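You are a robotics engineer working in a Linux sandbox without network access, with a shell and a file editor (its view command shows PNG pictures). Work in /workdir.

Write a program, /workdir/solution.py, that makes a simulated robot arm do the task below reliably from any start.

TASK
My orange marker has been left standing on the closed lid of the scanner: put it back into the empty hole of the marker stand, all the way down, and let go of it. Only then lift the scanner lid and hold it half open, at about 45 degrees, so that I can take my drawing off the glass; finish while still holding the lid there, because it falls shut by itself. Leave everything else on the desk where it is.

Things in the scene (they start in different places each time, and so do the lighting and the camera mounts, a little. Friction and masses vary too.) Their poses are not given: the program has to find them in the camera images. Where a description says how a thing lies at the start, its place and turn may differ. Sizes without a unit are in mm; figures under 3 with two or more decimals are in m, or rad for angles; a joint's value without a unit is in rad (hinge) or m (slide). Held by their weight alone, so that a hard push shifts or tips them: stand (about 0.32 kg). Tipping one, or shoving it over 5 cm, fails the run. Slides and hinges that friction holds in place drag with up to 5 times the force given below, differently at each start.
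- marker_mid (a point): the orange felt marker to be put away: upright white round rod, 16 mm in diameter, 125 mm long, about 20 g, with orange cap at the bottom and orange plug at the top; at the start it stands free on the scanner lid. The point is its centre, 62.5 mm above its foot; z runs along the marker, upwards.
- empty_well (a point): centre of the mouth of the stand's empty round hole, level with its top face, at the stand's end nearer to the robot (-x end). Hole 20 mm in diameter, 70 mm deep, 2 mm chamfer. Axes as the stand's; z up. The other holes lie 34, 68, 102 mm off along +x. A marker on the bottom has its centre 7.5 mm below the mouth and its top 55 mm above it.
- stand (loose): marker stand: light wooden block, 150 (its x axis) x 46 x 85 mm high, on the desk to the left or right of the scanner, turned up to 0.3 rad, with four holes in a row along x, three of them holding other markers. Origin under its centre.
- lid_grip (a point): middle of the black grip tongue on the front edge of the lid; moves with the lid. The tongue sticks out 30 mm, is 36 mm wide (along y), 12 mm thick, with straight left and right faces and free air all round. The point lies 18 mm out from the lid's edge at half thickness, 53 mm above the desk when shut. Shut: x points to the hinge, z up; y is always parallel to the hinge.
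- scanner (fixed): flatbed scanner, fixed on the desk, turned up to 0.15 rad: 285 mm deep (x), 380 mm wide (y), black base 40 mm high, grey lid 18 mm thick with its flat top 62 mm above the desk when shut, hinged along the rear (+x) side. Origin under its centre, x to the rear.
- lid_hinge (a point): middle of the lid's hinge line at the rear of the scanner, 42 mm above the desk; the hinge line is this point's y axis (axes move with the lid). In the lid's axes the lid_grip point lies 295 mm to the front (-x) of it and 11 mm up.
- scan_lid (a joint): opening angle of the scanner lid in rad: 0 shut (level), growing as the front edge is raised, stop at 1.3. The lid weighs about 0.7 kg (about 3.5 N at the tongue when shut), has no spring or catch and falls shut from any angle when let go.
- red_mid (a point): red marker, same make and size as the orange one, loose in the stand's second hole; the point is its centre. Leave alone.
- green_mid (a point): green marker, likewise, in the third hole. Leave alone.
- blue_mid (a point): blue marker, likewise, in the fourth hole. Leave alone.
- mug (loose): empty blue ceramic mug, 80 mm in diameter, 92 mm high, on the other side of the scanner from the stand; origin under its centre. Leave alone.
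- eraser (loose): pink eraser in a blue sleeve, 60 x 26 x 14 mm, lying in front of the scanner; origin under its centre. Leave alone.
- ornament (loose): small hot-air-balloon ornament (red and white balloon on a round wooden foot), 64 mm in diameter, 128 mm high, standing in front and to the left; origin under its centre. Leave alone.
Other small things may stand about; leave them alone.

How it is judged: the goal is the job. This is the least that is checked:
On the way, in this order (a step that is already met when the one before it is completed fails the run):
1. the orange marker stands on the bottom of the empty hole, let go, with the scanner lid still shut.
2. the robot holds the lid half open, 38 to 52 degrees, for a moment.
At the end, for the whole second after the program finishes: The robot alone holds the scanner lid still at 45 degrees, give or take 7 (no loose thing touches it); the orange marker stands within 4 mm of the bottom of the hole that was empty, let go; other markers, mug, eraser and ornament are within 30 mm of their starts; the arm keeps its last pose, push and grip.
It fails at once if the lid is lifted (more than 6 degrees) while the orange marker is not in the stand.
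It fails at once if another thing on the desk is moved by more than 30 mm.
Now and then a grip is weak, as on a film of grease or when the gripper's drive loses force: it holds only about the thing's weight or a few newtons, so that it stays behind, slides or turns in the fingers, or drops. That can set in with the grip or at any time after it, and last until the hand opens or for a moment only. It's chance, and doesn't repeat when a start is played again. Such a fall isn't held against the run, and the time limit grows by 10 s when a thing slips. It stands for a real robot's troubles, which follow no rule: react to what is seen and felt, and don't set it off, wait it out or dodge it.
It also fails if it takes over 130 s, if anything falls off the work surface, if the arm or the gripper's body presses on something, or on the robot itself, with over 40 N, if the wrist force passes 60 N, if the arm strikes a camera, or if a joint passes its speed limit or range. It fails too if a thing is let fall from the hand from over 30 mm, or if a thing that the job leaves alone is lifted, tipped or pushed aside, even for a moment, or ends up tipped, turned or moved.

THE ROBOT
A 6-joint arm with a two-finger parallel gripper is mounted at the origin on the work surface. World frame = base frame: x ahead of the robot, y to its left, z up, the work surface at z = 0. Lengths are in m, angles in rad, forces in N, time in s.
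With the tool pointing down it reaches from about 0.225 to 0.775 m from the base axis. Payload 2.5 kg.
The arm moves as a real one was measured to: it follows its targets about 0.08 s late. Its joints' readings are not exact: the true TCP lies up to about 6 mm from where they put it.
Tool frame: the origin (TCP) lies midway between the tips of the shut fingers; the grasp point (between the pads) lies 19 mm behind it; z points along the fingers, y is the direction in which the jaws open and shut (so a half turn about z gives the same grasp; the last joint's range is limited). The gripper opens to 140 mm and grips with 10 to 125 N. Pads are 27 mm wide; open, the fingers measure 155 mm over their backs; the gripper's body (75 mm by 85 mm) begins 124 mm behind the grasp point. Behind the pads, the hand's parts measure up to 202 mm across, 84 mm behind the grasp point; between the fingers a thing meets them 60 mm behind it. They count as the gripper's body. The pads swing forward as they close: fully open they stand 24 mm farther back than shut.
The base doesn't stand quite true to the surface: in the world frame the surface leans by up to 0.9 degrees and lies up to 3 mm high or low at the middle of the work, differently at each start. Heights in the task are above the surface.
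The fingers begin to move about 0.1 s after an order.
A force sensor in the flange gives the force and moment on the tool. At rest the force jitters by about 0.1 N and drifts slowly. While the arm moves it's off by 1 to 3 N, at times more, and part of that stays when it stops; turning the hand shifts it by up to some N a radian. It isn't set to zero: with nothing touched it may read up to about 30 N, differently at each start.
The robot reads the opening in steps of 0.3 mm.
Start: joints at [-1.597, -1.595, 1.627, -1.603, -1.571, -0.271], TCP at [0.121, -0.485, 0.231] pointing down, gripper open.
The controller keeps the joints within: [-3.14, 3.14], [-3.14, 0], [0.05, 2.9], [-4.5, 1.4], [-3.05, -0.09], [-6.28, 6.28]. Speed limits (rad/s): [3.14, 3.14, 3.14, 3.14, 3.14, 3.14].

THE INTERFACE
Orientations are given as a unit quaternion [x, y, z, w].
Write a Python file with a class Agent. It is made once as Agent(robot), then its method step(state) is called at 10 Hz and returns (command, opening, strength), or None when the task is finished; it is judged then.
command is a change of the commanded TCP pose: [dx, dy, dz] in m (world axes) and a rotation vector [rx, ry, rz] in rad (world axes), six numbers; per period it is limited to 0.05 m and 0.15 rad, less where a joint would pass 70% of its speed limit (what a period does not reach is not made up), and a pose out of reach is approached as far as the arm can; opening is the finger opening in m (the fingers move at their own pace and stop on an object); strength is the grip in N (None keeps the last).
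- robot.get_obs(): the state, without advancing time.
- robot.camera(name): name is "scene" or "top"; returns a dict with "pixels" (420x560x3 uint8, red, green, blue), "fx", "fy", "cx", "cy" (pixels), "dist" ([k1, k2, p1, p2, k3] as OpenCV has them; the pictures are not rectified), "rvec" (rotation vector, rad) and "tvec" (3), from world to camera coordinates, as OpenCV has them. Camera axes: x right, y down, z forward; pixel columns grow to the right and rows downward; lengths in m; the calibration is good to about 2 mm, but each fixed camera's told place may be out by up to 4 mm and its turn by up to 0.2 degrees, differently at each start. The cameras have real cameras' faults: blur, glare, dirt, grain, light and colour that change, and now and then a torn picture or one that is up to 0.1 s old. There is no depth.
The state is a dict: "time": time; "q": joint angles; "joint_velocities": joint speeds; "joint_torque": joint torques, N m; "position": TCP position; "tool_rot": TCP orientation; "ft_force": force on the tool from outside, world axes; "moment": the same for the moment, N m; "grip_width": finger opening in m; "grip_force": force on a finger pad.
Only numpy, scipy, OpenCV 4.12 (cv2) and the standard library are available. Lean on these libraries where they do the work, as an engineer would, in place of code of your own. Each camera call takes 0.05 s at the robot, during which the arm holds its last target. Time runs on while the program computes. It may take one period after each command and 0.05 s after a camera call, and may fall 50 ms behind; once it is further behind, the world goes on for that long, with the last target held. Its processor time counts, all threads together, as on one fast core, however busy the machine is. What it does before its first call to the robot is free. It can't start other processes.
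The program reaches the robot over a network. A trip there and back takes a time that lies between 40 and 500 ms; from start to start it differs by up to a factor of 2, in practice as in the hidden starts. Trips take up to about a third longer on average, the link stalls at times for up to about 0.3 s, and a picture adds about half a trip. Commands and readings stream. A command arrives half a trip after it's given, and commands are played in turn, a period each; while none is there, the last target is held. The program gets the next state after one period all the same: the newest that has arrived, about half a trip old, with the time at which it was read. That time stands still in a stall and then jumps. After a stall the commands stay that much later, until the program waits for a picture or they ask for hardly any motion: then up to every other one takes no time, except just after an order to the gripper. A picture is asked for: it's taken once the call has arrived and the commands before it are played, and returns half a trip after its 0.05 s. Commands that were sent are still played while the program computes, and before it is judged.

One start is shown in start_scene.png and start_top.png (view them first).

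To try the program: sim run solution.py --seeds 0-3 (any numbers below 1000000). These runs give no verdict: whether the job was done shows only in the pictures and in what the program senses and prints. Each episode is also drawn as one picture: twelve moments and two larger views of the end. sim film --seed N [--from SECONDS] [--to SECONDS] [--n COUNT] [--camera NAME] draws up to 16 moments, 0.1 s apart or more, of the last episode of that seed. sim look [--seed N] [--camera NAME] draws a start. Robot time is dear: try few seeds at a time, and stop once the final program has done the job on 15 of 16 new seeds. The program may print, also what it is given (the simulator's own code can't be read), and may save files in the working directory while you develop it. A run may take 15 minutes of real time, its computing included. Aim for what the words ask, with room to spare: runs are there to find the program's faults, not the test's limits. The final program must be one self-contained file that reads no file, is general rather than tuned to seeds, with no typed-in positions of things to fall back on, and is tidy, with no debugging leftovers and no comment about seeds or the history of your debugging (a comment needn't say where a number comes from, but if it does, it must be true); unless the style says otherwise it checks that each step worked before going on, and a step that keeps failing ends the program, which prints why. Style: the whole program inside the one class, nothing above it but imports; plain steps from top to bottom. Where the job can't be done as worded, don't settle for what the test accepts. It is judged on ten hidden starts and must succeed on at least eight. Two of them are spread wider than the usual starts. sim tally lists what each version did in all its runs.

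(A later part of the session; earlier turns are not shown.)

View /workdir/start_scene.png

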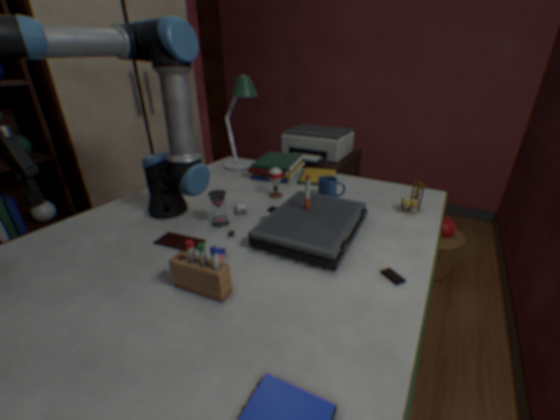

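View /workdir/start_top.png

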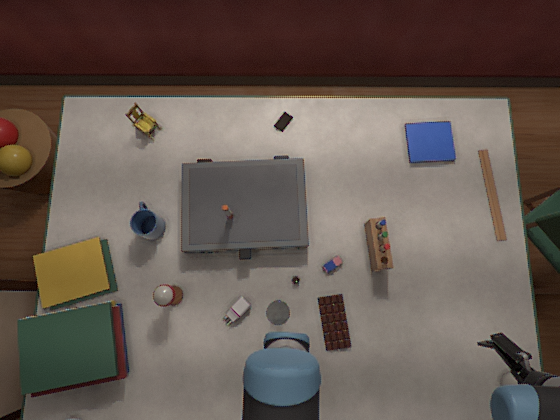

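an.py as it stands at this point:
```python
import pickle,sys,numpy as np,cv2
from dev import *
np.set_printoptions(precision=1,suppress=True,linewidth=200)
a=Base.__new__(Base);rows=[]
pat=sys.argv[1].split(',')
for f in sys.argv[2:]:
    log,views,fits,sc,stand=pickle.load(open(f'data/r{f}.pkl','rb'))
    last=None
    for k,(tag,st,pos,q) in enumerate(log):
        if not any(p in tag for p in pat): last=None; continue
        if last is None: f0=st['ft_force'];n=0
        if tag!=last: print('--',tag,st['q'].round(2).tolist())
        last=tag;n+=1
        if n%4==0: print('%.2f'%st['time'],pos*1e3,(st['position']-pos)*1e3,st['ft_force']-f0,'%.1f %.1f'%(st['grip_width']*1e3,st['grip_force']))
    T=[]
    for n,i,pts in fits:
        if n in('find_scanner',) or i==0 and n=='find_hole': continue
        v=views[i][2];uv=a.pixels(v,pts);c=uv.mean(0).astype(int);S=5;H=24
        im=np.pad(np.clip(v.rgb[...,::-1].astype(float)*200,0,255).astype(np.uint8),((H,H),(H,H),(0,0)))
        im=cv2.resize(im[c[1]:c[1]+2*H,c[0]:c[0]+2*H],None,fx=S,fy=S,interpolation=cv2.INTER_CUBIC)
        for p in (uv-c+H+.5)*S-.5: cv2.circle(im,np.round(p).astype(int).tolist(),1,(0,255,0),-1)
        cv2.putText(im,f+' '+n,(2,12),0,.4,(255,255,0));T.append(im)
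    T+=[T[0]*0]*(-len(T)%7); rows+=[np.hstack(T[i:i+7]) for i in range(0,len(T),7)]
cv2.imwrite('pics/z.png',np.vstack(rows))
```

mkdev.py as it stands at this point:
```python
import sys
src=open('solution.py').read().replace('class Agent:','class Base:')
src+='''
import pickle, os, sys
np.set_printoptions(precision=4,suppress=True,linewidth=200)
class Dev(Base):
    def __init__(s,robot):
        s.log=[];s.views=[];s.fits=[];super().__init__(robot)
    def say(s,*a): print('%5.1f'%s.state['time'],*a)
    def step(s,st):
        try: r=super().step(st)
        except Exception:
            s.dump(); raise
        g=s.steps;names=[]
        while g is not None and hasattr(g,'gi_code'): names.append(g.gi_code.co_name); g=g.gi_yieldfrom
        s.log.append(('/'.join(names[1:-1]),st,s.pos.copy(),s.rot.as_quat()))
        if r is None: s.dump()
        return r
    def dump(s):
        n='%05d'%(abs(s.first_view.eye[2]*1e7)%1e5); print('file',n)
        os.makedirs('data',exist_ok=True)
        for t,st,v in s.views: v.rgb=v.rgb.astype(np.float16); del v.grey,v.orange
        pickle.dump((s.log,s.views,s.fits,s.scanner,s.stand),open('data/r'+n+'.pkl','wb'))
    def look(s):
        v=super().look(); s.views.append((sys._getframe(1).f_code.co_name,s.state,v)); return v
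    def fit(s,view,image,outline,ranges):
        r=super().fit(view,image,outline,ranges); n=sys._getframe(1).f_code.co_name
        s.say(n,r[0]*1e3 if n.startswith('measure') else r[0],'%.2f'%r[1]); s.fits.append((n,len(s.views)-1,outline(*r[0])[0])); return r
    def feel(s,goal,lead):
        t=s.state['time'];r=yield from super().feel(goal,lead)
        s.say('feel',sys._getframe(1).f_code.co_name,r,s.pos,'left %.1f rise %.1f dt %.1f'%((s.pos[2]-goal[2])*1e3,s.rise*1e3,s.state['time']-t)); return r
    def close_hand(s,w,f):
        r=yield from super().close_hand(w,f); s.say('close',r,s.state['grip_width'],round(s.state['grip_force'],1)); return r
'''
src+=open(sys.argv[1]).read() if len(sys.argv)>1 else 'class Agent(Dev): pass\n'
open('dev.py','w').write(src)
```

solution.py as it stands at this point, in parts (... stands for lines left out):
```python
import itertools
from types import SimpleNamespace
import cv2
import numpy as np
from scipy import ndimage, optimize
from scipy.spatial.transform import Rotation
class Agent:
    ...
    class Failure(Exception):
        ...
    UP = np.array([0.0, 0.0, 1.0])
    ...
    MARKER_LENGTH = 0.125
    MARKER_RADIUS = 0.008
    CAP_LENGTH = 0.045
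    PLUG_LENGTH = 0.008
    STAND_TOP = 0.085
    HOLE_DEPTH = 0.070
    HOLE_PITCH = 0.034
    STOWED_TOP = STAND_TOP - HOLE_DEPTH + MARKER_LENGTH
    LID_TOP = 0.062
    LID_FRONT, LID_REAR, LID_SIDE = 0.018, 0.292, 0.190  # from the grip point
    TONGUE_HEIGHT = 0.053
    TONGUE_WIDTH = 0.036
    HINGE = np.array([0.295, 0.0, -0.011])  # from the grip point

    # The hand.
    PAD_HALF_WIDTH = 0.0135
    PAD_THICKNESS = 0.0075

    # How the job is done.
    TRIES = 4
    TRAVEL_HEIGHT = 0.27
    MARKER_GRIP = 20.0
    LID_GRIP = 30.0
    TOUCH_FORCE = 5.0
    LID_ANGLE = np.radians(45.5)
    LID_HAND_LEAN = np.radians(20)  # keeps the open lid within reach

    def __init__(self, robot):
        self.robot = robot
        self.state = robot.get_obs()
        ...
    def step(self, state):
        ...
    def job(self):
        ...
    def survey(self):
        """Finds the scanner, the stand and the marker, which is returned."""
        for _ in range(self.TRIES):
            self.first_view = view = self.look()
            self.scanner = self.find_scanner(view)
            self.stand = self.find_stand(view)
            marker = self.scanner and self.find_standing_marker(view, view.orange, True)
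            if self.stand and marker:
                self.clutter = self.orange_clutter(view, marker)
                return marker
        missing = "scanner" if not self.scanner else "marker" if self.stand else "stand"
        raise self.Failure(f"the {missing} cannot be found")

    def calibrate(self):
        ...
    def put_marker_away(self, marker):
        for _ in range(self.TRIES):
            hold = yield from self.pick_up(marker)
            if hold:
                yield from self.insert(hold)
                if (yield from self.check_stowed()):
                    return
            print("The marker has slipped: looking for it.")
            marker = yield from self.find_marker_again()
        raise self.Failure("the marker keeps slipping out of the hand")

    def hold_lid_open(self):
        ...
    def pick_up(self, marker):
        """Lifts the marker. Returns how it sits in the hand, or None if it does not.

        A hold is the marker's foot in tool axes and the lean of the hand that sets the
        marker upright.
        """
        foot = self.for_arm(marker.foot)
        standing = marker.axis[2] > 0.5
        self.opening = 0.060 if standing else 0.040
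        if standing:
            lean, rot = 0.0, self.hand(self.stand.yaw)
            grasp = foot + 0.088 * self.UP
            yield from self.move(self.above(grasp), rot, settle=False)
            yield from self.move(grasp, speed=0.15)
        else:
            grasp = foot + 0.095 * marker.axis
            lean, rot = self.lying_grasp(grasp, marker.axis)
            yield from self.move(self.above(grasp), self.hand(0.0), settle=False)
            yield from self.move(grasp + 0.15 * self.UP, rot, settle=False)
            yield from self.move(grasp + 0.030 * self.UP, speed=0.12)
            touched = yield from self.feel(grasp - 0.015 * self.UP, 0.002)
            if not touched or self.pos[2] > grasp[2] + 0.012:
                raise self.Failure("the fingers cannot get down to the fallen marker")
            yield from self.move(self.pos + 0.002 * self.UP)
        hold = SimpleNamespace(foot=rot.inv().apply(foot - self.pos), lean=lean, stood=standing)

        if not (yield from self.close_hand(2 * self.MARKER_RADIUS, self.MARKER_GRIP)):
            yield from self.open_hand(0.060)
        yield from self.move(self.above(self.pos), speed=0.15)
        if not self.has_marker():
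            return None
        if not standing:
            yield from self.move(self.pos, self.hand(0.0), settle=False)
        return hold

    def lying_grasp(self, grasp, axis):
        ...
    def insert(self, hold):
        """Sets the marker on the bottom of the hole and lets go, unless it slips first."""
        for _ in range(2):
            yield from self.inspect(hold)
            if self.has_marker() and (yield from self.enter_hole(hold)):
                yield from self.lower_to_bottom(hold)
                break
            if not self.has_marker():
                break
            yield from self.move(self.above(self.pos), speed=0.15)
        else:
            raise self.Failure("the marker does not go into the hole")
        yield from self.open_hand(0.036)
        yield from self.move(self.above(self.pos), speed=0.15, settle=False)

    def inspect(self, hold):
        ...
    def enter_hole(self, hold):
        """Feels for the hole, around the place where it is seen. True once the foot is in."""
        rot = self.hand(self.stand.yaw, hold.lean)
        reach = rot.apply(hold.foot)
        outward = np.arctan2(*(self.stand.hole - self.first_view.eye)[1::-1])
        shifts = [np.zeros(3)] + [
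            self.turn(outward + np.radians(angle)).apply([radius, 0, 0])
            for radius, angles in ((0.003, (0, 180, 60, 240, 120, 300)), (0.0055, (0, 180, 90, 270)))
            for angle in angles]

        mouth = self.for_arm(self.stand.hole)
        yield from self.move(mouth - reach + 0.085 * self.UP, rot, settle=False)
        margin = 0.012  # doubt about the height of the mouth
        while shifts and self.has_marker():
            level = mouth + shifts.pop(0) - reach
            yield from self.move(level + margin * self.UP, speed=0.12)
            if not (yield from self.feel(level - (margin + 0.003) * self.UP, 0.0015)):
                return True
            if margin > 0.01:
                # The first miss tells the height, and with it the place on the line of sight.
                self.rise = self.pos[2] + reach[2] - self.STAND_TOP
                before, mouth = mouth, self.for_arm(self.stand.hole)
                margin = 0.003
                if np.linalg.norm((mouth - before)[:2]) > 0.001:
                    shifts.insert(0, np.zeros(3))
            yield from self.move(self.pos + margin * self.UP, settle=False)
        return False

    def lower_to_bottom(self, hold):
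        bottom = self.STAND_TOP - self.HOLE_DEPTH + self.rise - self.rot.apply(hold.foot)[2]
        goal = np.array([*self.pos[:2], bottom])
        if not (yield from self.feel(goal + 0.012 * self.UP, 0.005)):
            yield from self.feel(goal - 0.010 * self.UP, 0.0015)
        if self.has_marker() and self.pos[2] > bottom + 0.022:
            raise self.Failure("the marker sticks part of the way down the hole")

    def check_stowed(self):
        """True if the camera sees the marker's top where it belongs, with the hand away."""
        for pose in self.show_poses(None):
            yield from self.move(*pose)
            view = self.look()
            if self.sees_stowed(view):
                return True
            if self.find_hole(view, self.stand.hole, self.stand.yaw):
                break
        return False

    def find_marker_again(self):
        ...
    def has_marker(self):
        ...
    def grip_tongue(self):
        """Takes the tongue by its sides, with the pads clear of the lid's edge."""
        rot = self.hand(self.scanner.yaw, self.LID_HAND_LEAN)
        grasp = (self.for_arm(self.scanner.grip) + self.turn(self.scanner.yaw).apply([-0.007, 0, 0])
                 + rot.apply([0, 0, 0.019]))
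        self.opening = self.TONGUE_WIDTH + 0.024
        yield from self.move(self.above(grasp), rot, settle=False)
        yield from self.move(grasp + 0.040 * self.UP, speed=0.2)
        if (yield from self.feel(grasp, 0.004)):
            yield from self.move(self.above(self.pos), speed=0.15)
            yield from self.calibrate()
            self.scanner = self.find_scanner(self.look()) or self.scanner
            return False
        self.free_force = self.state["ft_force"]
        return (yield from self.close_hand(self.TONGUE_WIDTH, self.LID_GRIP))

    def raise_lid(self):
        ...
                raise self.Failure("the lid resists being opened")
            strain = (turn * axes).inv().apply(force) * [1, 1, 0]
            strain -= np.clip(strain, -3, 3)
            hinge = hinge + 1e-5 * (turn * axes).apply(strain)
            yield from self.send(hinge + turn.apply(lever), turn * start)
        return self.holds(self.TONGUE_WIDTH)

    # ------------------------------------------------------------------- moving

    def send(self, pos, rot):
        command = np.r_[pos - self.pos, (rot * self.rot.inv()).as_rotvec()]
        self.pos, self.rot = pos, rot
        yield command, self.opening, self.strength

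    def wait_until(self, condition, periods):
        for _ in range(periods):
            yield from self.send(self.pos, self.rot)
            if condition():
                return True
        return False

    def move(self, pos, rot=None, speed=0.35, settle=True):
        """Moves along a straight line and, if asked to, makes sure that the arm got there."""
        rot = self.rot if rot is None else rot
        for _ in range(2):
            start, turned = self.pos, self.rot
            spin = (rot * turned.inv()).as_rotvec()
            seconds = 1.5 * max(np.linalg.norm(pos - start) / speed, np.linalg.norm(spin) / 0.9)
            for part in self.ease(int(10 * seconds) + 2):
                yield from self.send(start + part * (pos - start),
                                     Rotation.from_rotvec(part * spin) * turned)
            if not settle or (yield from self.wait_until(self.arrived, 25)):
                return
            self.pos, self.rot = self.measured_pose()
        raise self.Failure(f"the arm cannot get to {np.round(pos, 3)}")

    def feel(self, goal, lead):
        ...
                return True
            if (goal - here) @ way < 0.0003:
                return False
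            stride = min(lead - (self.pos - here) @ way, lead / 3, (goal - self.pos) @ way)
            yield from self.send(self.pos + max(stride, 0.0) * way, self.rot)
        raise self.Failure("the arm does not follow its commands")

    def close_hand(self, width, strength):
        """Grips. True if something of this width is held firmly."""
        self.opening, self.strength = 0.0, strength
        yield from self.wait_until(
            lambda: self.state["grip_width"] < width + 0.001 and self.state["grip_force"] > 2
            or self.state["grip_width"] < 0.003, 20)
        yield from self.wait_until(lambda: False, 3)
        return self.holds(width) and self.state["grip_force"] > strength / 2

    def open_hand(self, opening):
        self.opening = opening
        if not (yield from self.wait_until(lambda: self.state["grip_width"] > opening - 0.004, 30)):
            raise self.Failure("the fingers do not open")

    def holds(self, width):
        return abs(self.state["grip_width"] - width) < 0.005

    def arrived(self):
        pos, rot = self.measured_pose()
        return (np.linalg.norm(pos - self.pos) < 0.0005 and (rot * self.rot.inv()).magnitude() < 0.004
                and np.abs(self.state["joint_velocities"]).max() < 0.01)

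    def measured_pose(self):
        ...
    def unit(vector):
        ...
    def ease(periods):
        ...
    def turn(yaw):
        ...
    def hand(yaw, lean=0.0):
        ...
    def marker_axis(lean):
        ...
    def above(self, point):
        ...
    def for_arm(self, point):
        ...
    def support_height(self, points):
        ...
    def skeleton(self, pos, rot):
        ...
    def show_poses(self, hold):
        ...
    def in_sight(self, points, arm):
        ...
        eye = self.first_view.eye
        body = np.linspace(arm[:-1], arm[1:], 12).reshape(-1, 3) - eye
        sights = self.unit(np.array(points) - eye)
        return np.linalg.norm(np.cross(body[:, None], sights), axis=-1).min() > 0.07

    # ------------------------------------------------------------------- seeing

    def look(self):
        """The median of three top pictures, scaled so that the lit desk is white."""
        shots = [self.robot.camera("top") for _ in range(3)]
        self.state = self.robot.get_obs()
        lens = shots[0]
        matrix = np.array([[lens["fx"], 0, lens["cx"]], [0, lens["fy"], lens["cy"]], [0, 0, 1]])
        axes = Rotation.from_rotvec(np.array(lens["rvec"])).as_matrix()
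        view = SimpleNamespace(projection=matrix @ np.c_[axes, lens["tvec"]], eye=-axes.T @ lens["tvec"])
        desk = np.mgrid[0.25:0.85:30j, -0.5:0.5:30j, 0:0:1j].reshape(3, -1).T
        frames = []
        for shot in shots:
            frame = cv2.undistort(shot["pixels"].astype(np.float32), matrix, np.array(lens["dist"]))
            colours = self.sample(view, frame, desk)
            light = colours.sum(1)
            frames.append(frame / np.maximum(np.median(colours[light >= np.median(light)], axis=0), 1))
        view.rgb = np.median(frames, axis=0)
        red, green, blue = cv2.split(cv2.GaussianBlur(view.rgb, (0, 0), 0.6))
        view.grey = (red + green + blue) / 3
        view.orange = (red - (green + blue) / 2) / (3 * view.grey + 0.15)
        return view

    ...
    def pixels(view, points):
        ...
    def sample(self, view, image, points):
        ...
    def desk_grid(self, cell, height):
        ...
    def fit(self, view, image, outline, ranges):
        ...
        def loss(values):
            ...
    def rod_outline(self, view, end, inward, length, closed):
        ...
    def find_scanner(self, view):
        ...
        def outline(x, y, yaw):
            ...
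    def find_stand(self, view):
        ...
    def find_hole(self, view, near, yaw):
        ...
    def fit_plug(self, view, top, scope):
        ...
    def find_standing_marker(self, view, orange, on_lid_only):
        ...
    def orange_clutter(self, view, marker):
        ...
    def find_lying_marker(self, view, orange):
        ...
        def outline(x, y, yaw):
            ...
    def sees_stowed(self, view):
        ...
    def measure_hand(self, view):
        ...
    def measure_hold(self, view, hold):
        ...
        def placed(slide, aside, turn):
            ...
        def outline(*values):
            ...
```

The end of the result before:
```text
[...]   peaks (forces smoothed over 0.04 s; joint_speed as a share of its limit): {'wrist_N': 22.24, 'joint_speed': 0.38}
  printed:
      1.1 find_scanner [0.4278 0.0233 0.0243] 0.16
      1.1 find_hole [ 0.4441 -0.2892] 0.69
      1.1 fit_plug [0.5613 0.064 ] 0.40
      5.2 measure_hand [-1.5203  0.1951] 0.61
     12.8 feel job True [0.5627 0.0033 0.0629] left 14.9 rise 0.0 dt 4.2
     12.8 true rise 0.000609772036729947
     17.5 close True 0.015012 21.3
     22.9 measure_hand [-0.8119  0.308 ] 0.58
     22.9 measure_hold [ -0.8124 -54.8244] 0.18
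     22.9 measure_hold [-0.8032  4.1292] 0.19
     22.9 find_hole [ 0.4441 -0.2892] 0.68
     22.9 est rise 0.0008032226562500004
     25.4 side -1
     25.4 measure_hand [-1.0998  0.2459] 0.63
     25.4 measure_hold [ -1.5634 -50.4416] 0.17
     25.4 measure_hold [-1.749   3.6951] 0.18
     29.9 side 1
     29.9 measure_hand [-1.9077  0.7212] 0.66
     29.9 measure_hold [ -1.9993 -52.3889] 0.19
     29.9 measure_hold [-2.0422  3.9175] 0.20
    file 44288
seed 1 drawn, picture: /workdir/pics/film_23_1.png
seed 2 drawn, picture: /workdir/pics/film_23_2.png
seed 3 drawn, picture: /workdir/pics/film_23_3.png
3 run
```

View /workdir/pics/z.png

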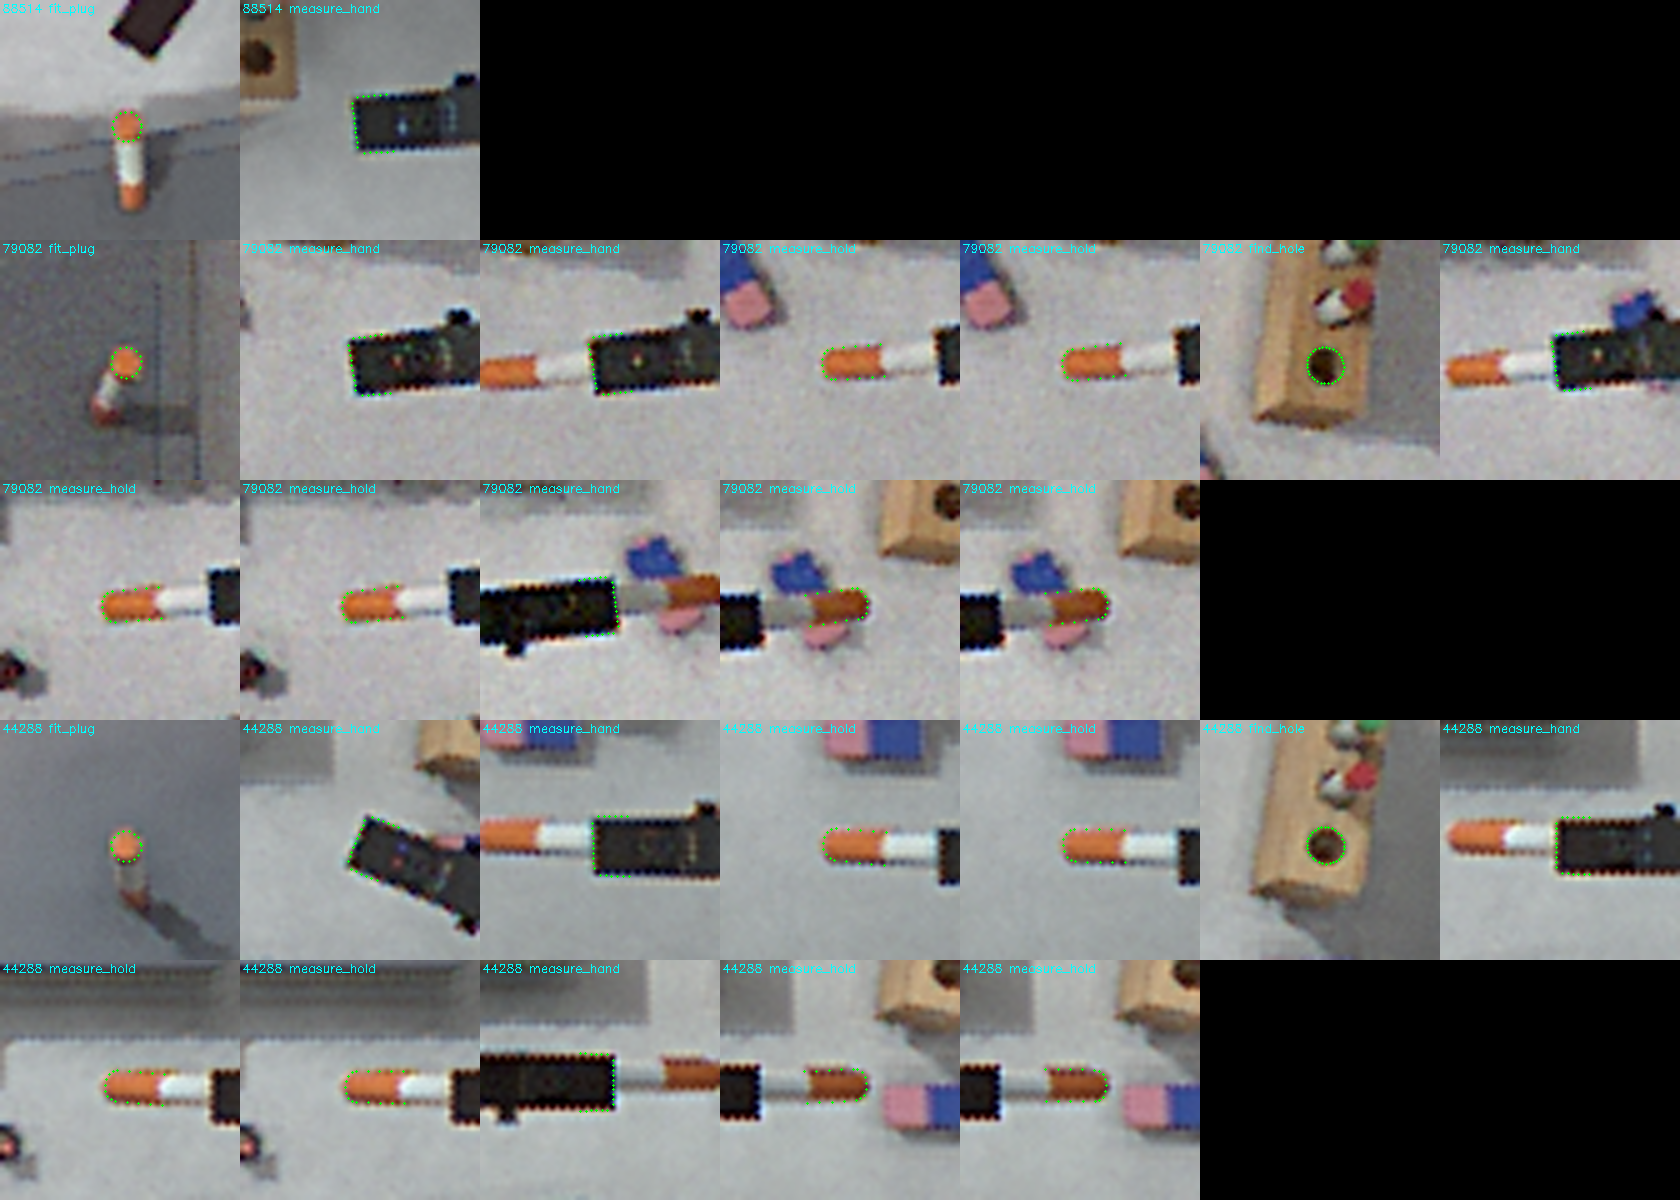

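```bash
cd /workdir; python3 - <<'E'
import pickle
for f in ('88514','79082'):
  log=pickle.load(open(f'data/r{f}.pkl','rb'))[0]
  for t,st,p,q in log:
    if 'close_hand' in t or 'open_hand' in t: print(t,round(st['time'],2),round(st['grip_width']*1e3,1),round(st['grip_force'],1),st['ft_force'].round(1))
E
```

```text
pick_up/close_hand/close_hand/wait_until 20.28 60.0 0.0 [  3.5 -11.9  -7.3]
pick_up/close_hand/close_hand/wait_until 20.39 60.0 0.0 [  3.9 -11.8  -7.1]
pick_up/close_hand/close_hand/wait_until 20.49 60.0 0.0 [  3.8 -11.7  -7.3]
pick_up/close_hand/close_hand/wait_until 20.59 60.0 0.0 [  3.8 -11.9  -7.3]
pick_up/close_hand/close_hand/wait_until 20.69 60.0 0.0 [  3.7 -12.   -7.5]
pick_up/close_hand/close_hand/wait_until 20.78 52.0 0.0 [  3.8 -12.1  -7.5]
pick_up/close_hand/close_hand/wait_until 20.89 25.3 0.0 [  3.7 -11.8  -7.5]
pick_up/close_hand/close_hand/wait_until 21.0 15.0 20.7 [  3.9 -11.9  -6.8]
pick_up/close_hand/close_hand/wait_until 21.09 15.0 20.7 [  4.  -11.8  -6.9]
pick_up/close_hand/close_hand/wait_until 21.19 15.0 20.8 [  4.1 -11.8  -6.9]
pick_up/open_hand/wait_until 21.28 15.6 9.3 [  4.  -11.8  -7.3]
pick_up/open_hand/wait_until 21.39 15.6 9.0 [  3.8 -11.8  -7.3]
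pick_up/open_hand/wait_until 21.49 15.6 9.0 [  3.8 -11.7  -7.3]
pick_up/open_hand/wait_until 21.6 15.6 9.0 [  3.8 -11.8  -7.4]
pick_up/open_hand/wait_until 21.7 15.6 9.0 [  3.9 -11.8  -7.2]
pick_up/open_hand/wait_until 21.79 25.3 0.0 [  4.1 -11.5  -7.4]
pick_up/open_hand/wait_until 21.89 50.3 0.0 [  3.9 -11.7  -7.4]
pick_up/close_hand/close_hand/wait_until 18.47 60.0 0.0 [ -1.1  -4.4 -23.4]
pick_up/close_hand/close_hand/wait_until 18.57 60.0 0.0 [ -1.   -4.3 -23.9]
pick_up/close_hand/close_hand/wait_until 18.67 60.0 0.0 [ -1.   -4.2 -23.9]
pick_up/close_hand/close_hand/wait_until 18.75 60.0 0.0 [ -1.   -4.6 -24. ]
pick_up/close_hand/close_hand/wait_until 18.86 60.0 0.0 [ -1.1  -4.3 -23.7]
pick_up/close_hand/close_hand/wait_until 18.97 39.8 0.0 [ -1.   -4.1 -24. ]
pick_up/close_hand/close_hand/wait_until 18.97 39.8 0.0 [ -1.   -4.1 -24. ]
pick_up/close_hand/close_hand/wait_until 19.16 15.0 20.7 [ -1.3  -4.3 -23.6]
pick_up/close_hand/close_hand/wait_until 19.27 15.0 20.7 [ -1.2  -4.4 -23.4]
pick_up/close_hand/close_hand/wait_until 19.37 15.0 20.7 [ -1.1  -4.6 -23.4]
```

```bash
cd /workdir; python3 - <<'E'
s=open('solution.py').read()
def rep(a,b):
    global s
    assert s.count(a)==1,a
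    s=s.replace(a,b)
def between(a,b,new):
    global s
    i,j=s.index(a),s.index(b); s=s[:i]+new+s[j:]
rep('''        if not (yield from self.close_hand(2 * self.MARKER_RADIUS, self.MARKER_GRIP)):
            yield from self.open_hand(0.060)
''','''        opening = self.opening
        for _ in range(self.TRIES):
            yield from self.close_hand(2 * self.MARKER_RADIUS, self.MARKER_GRIP)
            if self.grip_is_firm() and self.has_marker():
                break
            missed = not self.has_marker()
            yield from self.open_hand(opening)
            if missed:
                break
            print("The grip on the marker is weak: taking it again.")
''')
rep('''        for _ in range(2):
            yield from self.inspect(hold)
            if self.has_marker() and (yield from self.enter_hole(hold)):
                yield from self.lower_to_bottom(hold)
                break
            if not self.has_marker():
                break
''','''        for _ in range(self.TRIES):
            yield from self.inspect(hold)
            entered = self.has_marker() and (yield from self.enter_hole(hold))
            if entered and (yield from self.lower_to_bottom(hold)) or not self.has_marker():
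                break
''')
rep("margin = 0.012  #","margin = 0.010  #")
rep("self.UP, 0.0015)):\n                return True\n            if margin > 0.01:","self.UP, 0.0018)):\n                return True\n            if margin > 0.005:")
between("    def lower_to_bottom","    def check_stowed",'''    def lower_to_bottom(self, hold):
        """True if the marker comes to rest about as deep as the hole is."""
        bottom = self.STAND_TOP - self.HOLE_DEPTH + self.rise - self.rot.apply(hold.foot)[2]
        goal = np.array([*self.pos[:2], bottom])
        if not (yield from self.feel(goal + 0.010 * self.UP, 0.004)):
            yield from self.feel(goal - 0.012 * self.UP, 0.0018)
        return self.pos[2] < bottom + 0.015

''')
between("        self.free_force = ","    # ------------------------------------------------------------------- moving",'''
        # A light grip first: its sideways push shows how far the hand is off centre.
        self.free_force = self.state["ft_force"]
        yield from self.close_hand(self.TONGUE_WIDTH, self.LIGHT_GRIP)
        side = rot.apply([0, 1, 0])
        for _ in range(self.TRIES):
            push = (self.state["ft_force"] - self.free_force) @ side
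            if abs(push) < 4:
                break
            yield from self.move(self.pos + side * push / self.SIDE_STIFFNESS, settle=False)
            yield from self.pause(7)
        self.strength = self.LID_GRIP
        yield from self.wait_until(self.grip_is_firm, 15)
        return self.holds(self.TONGUE_WIDTH) and self.grip_is_firm()

    def raise_lid(self):
        """Swings the hand about the hinge. True if the lid is up and has stayed firmly held."""
        axes = self.turn(self.scanner.yaw)
        self.hinge = self.for_arm(self.scanner.grip) + axes.apply(self.HINGE)
        lever, start = self.pos - self.hinge, self.rot

        def swing_to(angle):
            """One period on the arc, which gives way to pulls along the lid and the hinge."""
            turn = Rotation.from_rotvec(axes.apply([0, angle, 0]))
            force = self.state["ft_force"] - self.free_force
            if np.linalg.norm(force) > 45:
                raise self.Failure("the lid resists being moved")
            strain = (turn * axes).inv().apply(force) * [1, 1, 0]
            self.hinge += 1e-5 * (turn * axes).apply(strain - np.clip(strain, -3, 3))
            yield from self.send(self.hinge + turn.apply(lever), turn * start)

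        for angle in self.LID_ANGLE * np.r_[self.ease(60), np.ones(20)]:
            yield from swing_to(angle)
            if not (self.holds(self.TONGUE_WIDTH) and self.grip_is_firm()):
                break
        else:
            return True

        # Not to be trusted: shut the lid gently, as long as it is still in the hand.
        for part in self.ease(int(50 * angle) + 5):
            if not self.holds(self.TONGUE_WIDTH):
                break
            yield from swing_to(angle * (1 - part))
        return False

''')
between("    def close_hand","    def open_hand",'''    def close_hand(self, width, strength):
        """Closes the fingers until they press on a thing of this width, or meet."""
        self.opening, self.strength = 0.0, strength
        yield from self.wait_until(
            lambda: self.holds(width) and self.state["grip_force"] > 2 or self.state["grip_width"] < 0.003, 20)
        yield from self.pause(3)

''')
rep('''    def arrived(self):''','''    def grip_is_firm(self):
        return self.state["grip_force"] > 0.6 * self.strength

    def arrived(self):''')
rep('''    def move(self, pos''','''    def pause(self, periods):
        for _ in range(periods):
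            yield from self.send(self.pos, self.rot)

    def move(self, pos''')
rep("    LID_GRIP = 30.0\n","    LIGHT_GRIP = 10.0\n    LID_GRIP = 30.0\n")
rep("    PAD_THICKNESS = 0.0075\n","    PAD_THICKNESS = 0.0075\n    SIDE_STIFFNESS = 6000.0  # N/m\n")
rep('''    def look(self):
        """The median of three top pictures''','''    def look(self, camera="top"):
        """The median of three pictures''')
rep('self.robot.camera("top")','self.robot.camera(camera)')
open('solution.py','w').write(s)
m=open('mkdev.py').read()
m=m.replace("def look(s):\n        v=super().look()","def look(s,c='top'):\n        v=super().look(c)")
m=m.replace("""s.say('close',r,s.state['grip_width'],round(s.state['grip_force'],1)); return r
""","""s.say('close',round(s.state['grip_width'],4),round(s.state['grip_force'],1)); return r
    def sees_stowed(s,view):
        r=super().sees_stowed(view); top=np.array([[*s.stand.hole[:2],.14]])
        s.say('stowed',r,[round(float(s.sample(v,v.orange,top)[0]),2) for v in (view,s.first_view)]); return r
    def raise_lid(s):
        s.say('tongue',(s.pos-s.for_arm(s.scanner.grip))*1e3,s.state['ft_force']-s.free_force)
        r=yield from super().raise_lid(); s.say('raised',r,s.state['ft_force']-s.free_force); return r
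""")
open('mkdev.py','w').write(m)
E
cat > x_end.py <<'E'
class Agent(Dev):
    def job(s):
        yield from super().job()
        s.look('scene'); s.look('top')
E
python3 mkdev.py x_end.py; sim run dev.py --seeds 1-5 > run.log;  sim run dev.py --seeds 9-11 >> run.log; cat run.log; python3 an.py none $(grep -oP 'file \K\d+' run.log)
```

```text
seed 1: ran (69.63 s, 0.79 s of it while the program computed)
  peaks (forces smoothed over 0.04 s; joint_speed as a share of its limit): {'wrist_N': 15.89, 'joint_speed': 0.26}
  printed:
      1.5 find_scanner [ 0.4613 -0.0147  0.1315] 0.26
      1.5 find_hole [ 0.4393 -0.4071] 0.57
      1.5 fit_plug [0.7052 0.0319] 0.39
      6.6 measure_hand [-4.0475  9.3805] 0.49
     12.0 close 0.015 20.7
     18.7 measure_hand [-3.7153  9.3758] 0.46
     18.7 measure_hold [ -0.9517 -61.5076] 0.16
     18.7 measure_hold [-0.7952  4.7991] 0.17
     18.7 find_hole [ 0.4395 -0.4072] 0.54
     23.6 feel enter_hole True [ 0.4388 -0.4165  0.1765] left 16.5 rise 0.8 dt 2.4
     25.9 feel enter_hole True [ 0.4384 -0.4152  0.1766] left 6.1 rise 4.3 dt 1.4
     29.6 feel enter_hole False [ 0.4394 -0.4181  0.1705] left 0.0 rise 4.3 dt 2.8
     37.0 feel lower_to_bottom False [ 0.4394 -0.4181  0.1165] left 0.0 rise 4.3 dt 7.4
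     40.4 feel lower_to_bottom True [ 0.4394 -0.4181  0.1068] left 12.2 rise 4.3 dt 3.4
     45.9 fit_plug [ 0.4396 -0.4042] 0.17
     45.9 stowed True [0.22, 0.09]
     55.5 feel grip_tongue False [ 0.4644 -0.0232  0.0394] left 0.0 rise 4.3 dt 5.6
     56.4 close 0.0356 12.3
     56.8 tongue [ -0.4973  -0.0658 -17.8542] [-8.4472 -0.0177  9.5386]
     64.8 raised True [-0.0344  3.501  -4.1848]
    Done: the marker is in its hole and the lid is held half open.
    file 88514
seed 2: ran (66.39 s, 0.82 s of it while the program computed)
  peaks (forces smoothed over 0.04 s; joint_speed as a share of its limit): {'wrist_N': 20.87, 'joint_speed': 0.44}
  printed:
      1.3 find_scanner [ 0.4586  0.0232 -0.1201] 0.31
      1.3 find_hole [ 0.4325 -0.295 ] 0.69
      1.3 fit_plug [ 0.5408 -0.1212] 0.42
      6.3 measure_hand [2.5386 2.6307] 0.65
     10.4 close 0.015 20.7
     15.6 measure_hand [3.1078 2.6549] 0.62
     15.6 measure_hold [  1.7461 -25.3459] 0.20
     15.6 measure_hold [1.5489 1.8891] 0.20
     15.6 find_hole [ 0.4326 -0.295 ] 0.67
     22.6 feel enter_hole True [ 0.4279 -0.2977  0.1709] left 10.9 rise -1.5 dt 4.1
     26.2 feel enter_hole False [ 0.4295 -0.3009  0.1649] left 0.0 rise -3.6 dt 2.8
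     33.6 feel lower_to_bottom False [ 0.4295 -0.3009  0.1109] left 0.0 rise -3.6 dt 7.4
     37.2 feel lower_to_bottom True [ 0.4295 -0.3009  0.1011] left 12.2 rise -3.6 dt 3.6
     42.9 fit_plug [ 0.4313 -0.2966] 0.25
     42.9 stowed True [0.26, 0.13]
     51.7 feel grip_tongue False [0.4556 0.0207 0.0315] left 0.0 rise -3.6 dt 5.2
     52.6 close 0.0359 9.1
     53.9 tongue [ -0.1772   2.7194 -17.8542] [-9.9585  0.0374 11.3648]
     61.9 raised True [-5.3171 -3.5216 -0.478 ]
    Done: the marker is in its hole and the lid is held half open.
    file 79082
seed 3: ran (59.78 s, 0.82 s of it while the program computed)
  peaks (forces smoothed over 0.04 s; joint_speed as a share of its limit): {'wrist_N': 21.43, 'joint_speed': 0.42}
  printed:
      1.1 find_scanner [0.4278 0.0233 0.0243] 0.16
      1.1 find_hole [ 0.4441 -0.2892] 0.69
      1.1 fit_plug [0.5613 0.064 ] 0.40
      5.2 measure_hand [-1.5849  0.2662] 0.61
      9.4 close 0.015 21.3
     15.0 measure_hand [-0.8076  0.3801] 0.58
     15.0 measure_hold [ -0.8325 -54.8853] 0.18
     15.0 measure_hold [-0.8429  4.0691] 0.19
     15.0 find_hole [ 0.4441 -0.2892] 0.68
     21.3 feel enter_hole True [ 0.4408 -0.2885  0.1693] left 9.3 rise 0.8 dt 3.6
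     24.3 feel enter_hole False [ 0.4413 -0.2894  0.1633] left 0.0 rise -2.8 dt 2.3
     30.1 feel lower_to_bottom False [ 0.4413 -0.2894  0.1093] left 0.0 rise -2.8 dt 5.8
     32.9 feel lower_to_bottom True [ 0.4413 -0.2894  0.0996] left 12.3 rise -2.8 dt 2.8
     38.2 fit_plug [ 0.4401 -0.288 ] 0.24
     38.2 stowed True [0.21, 0.08]
     46.0 feel grip_tongue False [0.4285 0.023  0.0323] left 0.0 rise -2.8 dt 4.4
     46.8 close 0.0359 9.1
     48.0 tongue [ -0.5652   2.6101 -17.8542] [-6.2736 -1.1844  7.6099]
     56.0 raised True [-3.8204 -2.6143  0.9245]
    Done: the marker is in its hole and the lid is held half open.
    file 44288
seed 4: ran (66.45 s, 0.72 s of it while the program computed)
  peaks (forces smoothed over 0.04 s; joint_speed as a share of its limit): {'wrist_N': 22.13, 'joint_speed': 0.35}
  printed:
      1.2 find_scanner [ 0.4587 -0.0589 -0.1253] 0.25
      1.2 find_hole [ 0.435  -0.4135] 0.65
      1.2 fit_plug [0.5841 0.0118] 0.38
      6.1 measure_hand [-6.3793  2.5385] 0.70
     10.8 close 0.015 21.3
     16.3 measure_hand [-4.6434  2.9325] 0.60
     16.3 measure_hold [-6.0076 -0.1492] 0.11
     16.3 measure_hold [-6.0076  0.    ] 0.11
     16.3 find_hole [ 0.4339 -0.4138] 0.59
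     21.5 feel enter_hole True [ 0.4378 -0.4148  0.1754] left 15.4 rise 6.0 dt 2.4
     23.6 feel enter_hole True [ 0.4385 -0.4167  0.1753] left 5.9 rise 8.4 dt 1.3
     25.6 feel enter_hole True [ 0.4365 -0.4111  0.1756] left 6.1 rise 8.4 dt 1.2
     28.9 feel enter_hole False [ 0.4405 -0.4144  0.1694] left 0.0 rise 8.4 dt 2.5
     35.3 feel lower_to_bottom False [ 0.4405 -0.4144  0.1154] left 0.0 rise 8.4 dt 6.4
     38.6 feel lower_to_bottom True [ 0.4405 -0.4144  0.1055] left 12.1 rise 8.4 dt 3.3
     43.9 fit_plug [ 0.4335 -0.4108] 0.31
     43.9 stowed True [0.26, 0.11]
     52.3 feel grip_tongue False [ 0.4617 -0.0613  0.0436] left 0.0 rise 8.4 dt 4.8
     53.1 close 0.0359 9.0
     54.3 tongue [ -0.1445   2.8668 -17.8542] [-9.5492  1.7906 11.6345]
     62.3 raised True [ 1.0036  3.0517 -3.888 ]
    Done: the marker is in its hole and the lid is held half open.
    file 53869
seed 5: ran (66.42 s, 0.8 s of it while the program computed)
  peaks (forces smoothed over 0.04 s; joint_speed as a share of its limit): {'wrist_N': 30.7, 'joint_speed': 0.7}
  printed:
      1.4 find_scanner [ 0.4205 -0.0691 -0.0721] 0.23
      1.4 find_hole [0.3657 0.2316] 0.60
      1.4 fit_plug [0.5957 0.0166] 0.39
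      7.1 measure_hand [-2.803  -0.0389] 0.75
     11.7 close 0.015 20.7
     17.5 measure_hand [-2.7426  1.0154] 0.64
     17.5 measure_hold [ -3.8201 -60.9195] 0.13
     17.5 measure_hold [-3.4381  4.6046] 0.13
     17.5 find_hole [0.3657 0.2316] 0.60
     27.6 feel enter_hole False [0.3633 0.2343 0.16  ] left 0.0 rise 3.4 dt 6.7
     34.0 feel lower_to_bottom False [0.3633 0.2343 0.113 ] left 0.0 rise 3.4 dt 6.3
     36.5 feel lower_to_bottom True [0.3633 0.2343 0.1058] left 14.8 rise 3.4 dt 2.6
     42.6 fit_plug [0.3642 0.2291] 0.23
     42.6 stowed True [0.19, 0.07]
     51.5 feel grip_tongue False [ 0.4218 -0.0669  0.0386] left 0.0 rise 3.4 dt 5.3
     52.4 close 0.0378 9.8
     53.7 tongue [ -0.7328  -3.1852 -17.8542] [-21.3823  -0.3814  22.9452]
     61.7 raised True [ 3.0528 -2.6642 -0.9646]
    Done: the marker is in its hole and the lid is held half open.
    file 65660
seed 1 drawn, picture: /workdir/pics/film_28_1.png
seed 2 drawn, picture: /workdir/pics/film_28_2.png
seed 3 drawn, picture: /workdir/pics/film_28_3.png
seed 4 drawn, picture: /workdir/pics/film_28_4.png
seed 5 drawn, picture: /workdir/pics/film_28_5.png
5 run
seed 9: ran (65.71 s, 1.62 s of it while the program computed)
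  peaks (forces smoothed over 0.04 s; joint_speed as a share of its limit): {'wrist_N': 20.22, 'joint_speed': 0.62}
  printed:
      1.5 find_scanner [ 0.4388 -0.1166  0.0789] 0.22
      1.5 find_hole [0.419  0.2709] 0.64
      1.5 fit_plug [ 0.5432 -0.0851] 0.38
      7.8 measure_hand [2.5761 1.0208] 0.74
     12.5 close 0.015 21.3
     18.8 measure_hand [2.5298 1.2785] 0.64
     18.8 measure_hold [ -2.3492 -16.6203] 0.18
     18.8 measure_hold [-2.5968  1.1931] 0.18
     18.8 find_hole [0.419  0.2706] 0.59
     29.0 feel enter_hole False [0.4147 0.27   0.16  ] left 0.0 rise 2.6 dt 7.4
     35.7 feel lower_to_bottom False [0.4147 0.27   0.113 ] left 0.0 rise 2.6 dt 6.7
     39.5 feel lower_to_bottom True [0.4147 0.27   0.1024] left 11.4 rise 2.6 dt 3.8
     45.5 fit_plug [0.4173 0.2674] 0.20
     45.5 stowed False [0.16, 0.08]
     45.5 find_hole [0.4193 0.2681] 0.28
    The marker has slipped: looking for it.
     51.3 fit_plug [0.6547 0.6871] 0.13
     53.1 fit_plug [0.8017 0.6876] 0.11
     55.0 fit_plug [ 0.4255 -0.7   ] 0.10
     56.8 fit_plug [ 0.2428 -0.141 ] 0.07
     58.6 fit_plug [0.9063 0.1399] 0.06
     60.4 fit_plug [ 0.9259 -0.3604] 0.06
     62.3 fit_plug [ 0.3502 -0.0289] 0.09
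     64.1 fit_plug [0.7921 0.685 ] 0.11
    Stopped at 49.6 s: the marker has slipped and cannot be found at rest.
    file 12764
seed 10: ran (74.54 s, 0.96 s of it while the program computed)
  peaks (forces smoothed over 0.04 s; joint_speed as a share of its limit): {'wrist_N': 20.22, 'joint_speed': 0.31}
  printed:
      1.0 find_scanner [ 0.4851 -0.0346 -0.1128] 0.22
      1.0 find_hole [ 0.4298 -0.3527] 0.64
      1.0 fit_plug [0.6358 0.046 ] 0.44
      5.4 measure_hand [-2.9259  1.7031] 0.41
     10.3 close 0.015 21.3
     16.2 measure_hand [-2.0147  2.4062] 0.47
     16.2 measure_hold [ -2.9445 -13.6894] 0.15
     16.2 measure_hold [-3.5469  1.0586] 0.15
     16.2 find_hole [ 0.4299 -0.3523] 0.64
     35.0 feel enter_hole True [ 0.4306 -0.354   0.1606] left 0.6 rise 3.5 dt 16.3
     38.3 feel enter_hole False [ 0.4318 -0.3576  0.1546] left 0.0 rise -8.8 dt 2.5
     44.7 feel lower_to_bottom False [ 0.4318 -0.3576  0.1006] left 0.0 rise -8.8 dt 6.4
     47.7 feel lower_to_bottom True [ 0.4318 -0.3576  0.0908] left 12.1 rise -8.8 dt 3.0
     52.7 fit_plug [ 0.4298 -0.3529] 0.21
     52.7 stowed True [0.28, 0.11]
     60.8 feel grip_tongue False [ 0.4879 -0.037   0.0263] left 0.0 rise -8.8 dt 4.3
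     61.6 close 0.0359 9.1
     62.8 tongue [ -0.2274   2.4493 -17.8542] [-8.0154 -0.2455  9.4734]
     70.8 raised True [-4.2692  1.7951  0.1968]
    Done: the marker is in its hole and the lid is held half open.
    file 94299
seed 11: ran (72.8 s, 0.87 s of it while the program computed)
  peaks (forces smoothed over 0.04 s; joint_speed as a share of its limit): {'wrist_N': 25.26, 'joint_speed': 0.6}
  printed:
      1.5 find_scanner [ 0.4297 -0.0224 -0.1371] 0.18
      1.5 find_hole [0.4123 0.3265] 0.40
      1.5 fit_plug [ 0.4831 -0.0285] 0.29
      8.2 measure_hand [-7.2041 -0.2204] 0.40
     12.8 close 0.015 20.9
     19.0 measure_hand [-6.781   0.7022] 0.31
     19.0 measure_hold [  0.4238 -50.7933] 0.10
     19.0 measure_hold [0.6071 3.7408] 0.10
     19.0 find_hole [0.4123 0.3265] 0.46
     26.3 feel enter_hole True [0.4149 0.3309 0.1709] left 10.9 rise -0.6 dt 4.1
     30.1 feel enter_hole False [0.4163 0.3342 0.1649] left 0.0 rise -2.7 dt 2.9
     37.8 feel lower_to_bottom False [0.4163 0.3342 0.1109] left 0.0 rise -2.7 dt 7.7
     41.6 feel lower_to_bottom True [0.4163 0.3342 0.101 ] left 12.1 rise -2.7 dt 3.8
     47.9 fit_plug [0.4102 0.3269] 0.21
     47.9 stowed True [0.19, 0.09]
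     57.5 feel grip_tongue False [ 0.4357 -0.0194  0.0325] left 0.0 rise -2.7 dt 5.7
     58.3 close 0.0364 9.2
     59.6 tongue [ -0.9133  -2.949  -17.8542] [-19.1768   1.5394  20.974 ]
     67.6 raised True [-2.7696  3.496   1.0476]
    Done: the marker is in its hole and the lid is held half open.
    file 15411
seed 9 drawn, picture: /workdir/pics/film_31_9.png
seed 10 drawn, picture: /workdir/pics/film_31_10.png
seed 11 drawn, picture: /workdir/pics/film_31_11.png
3 run
```

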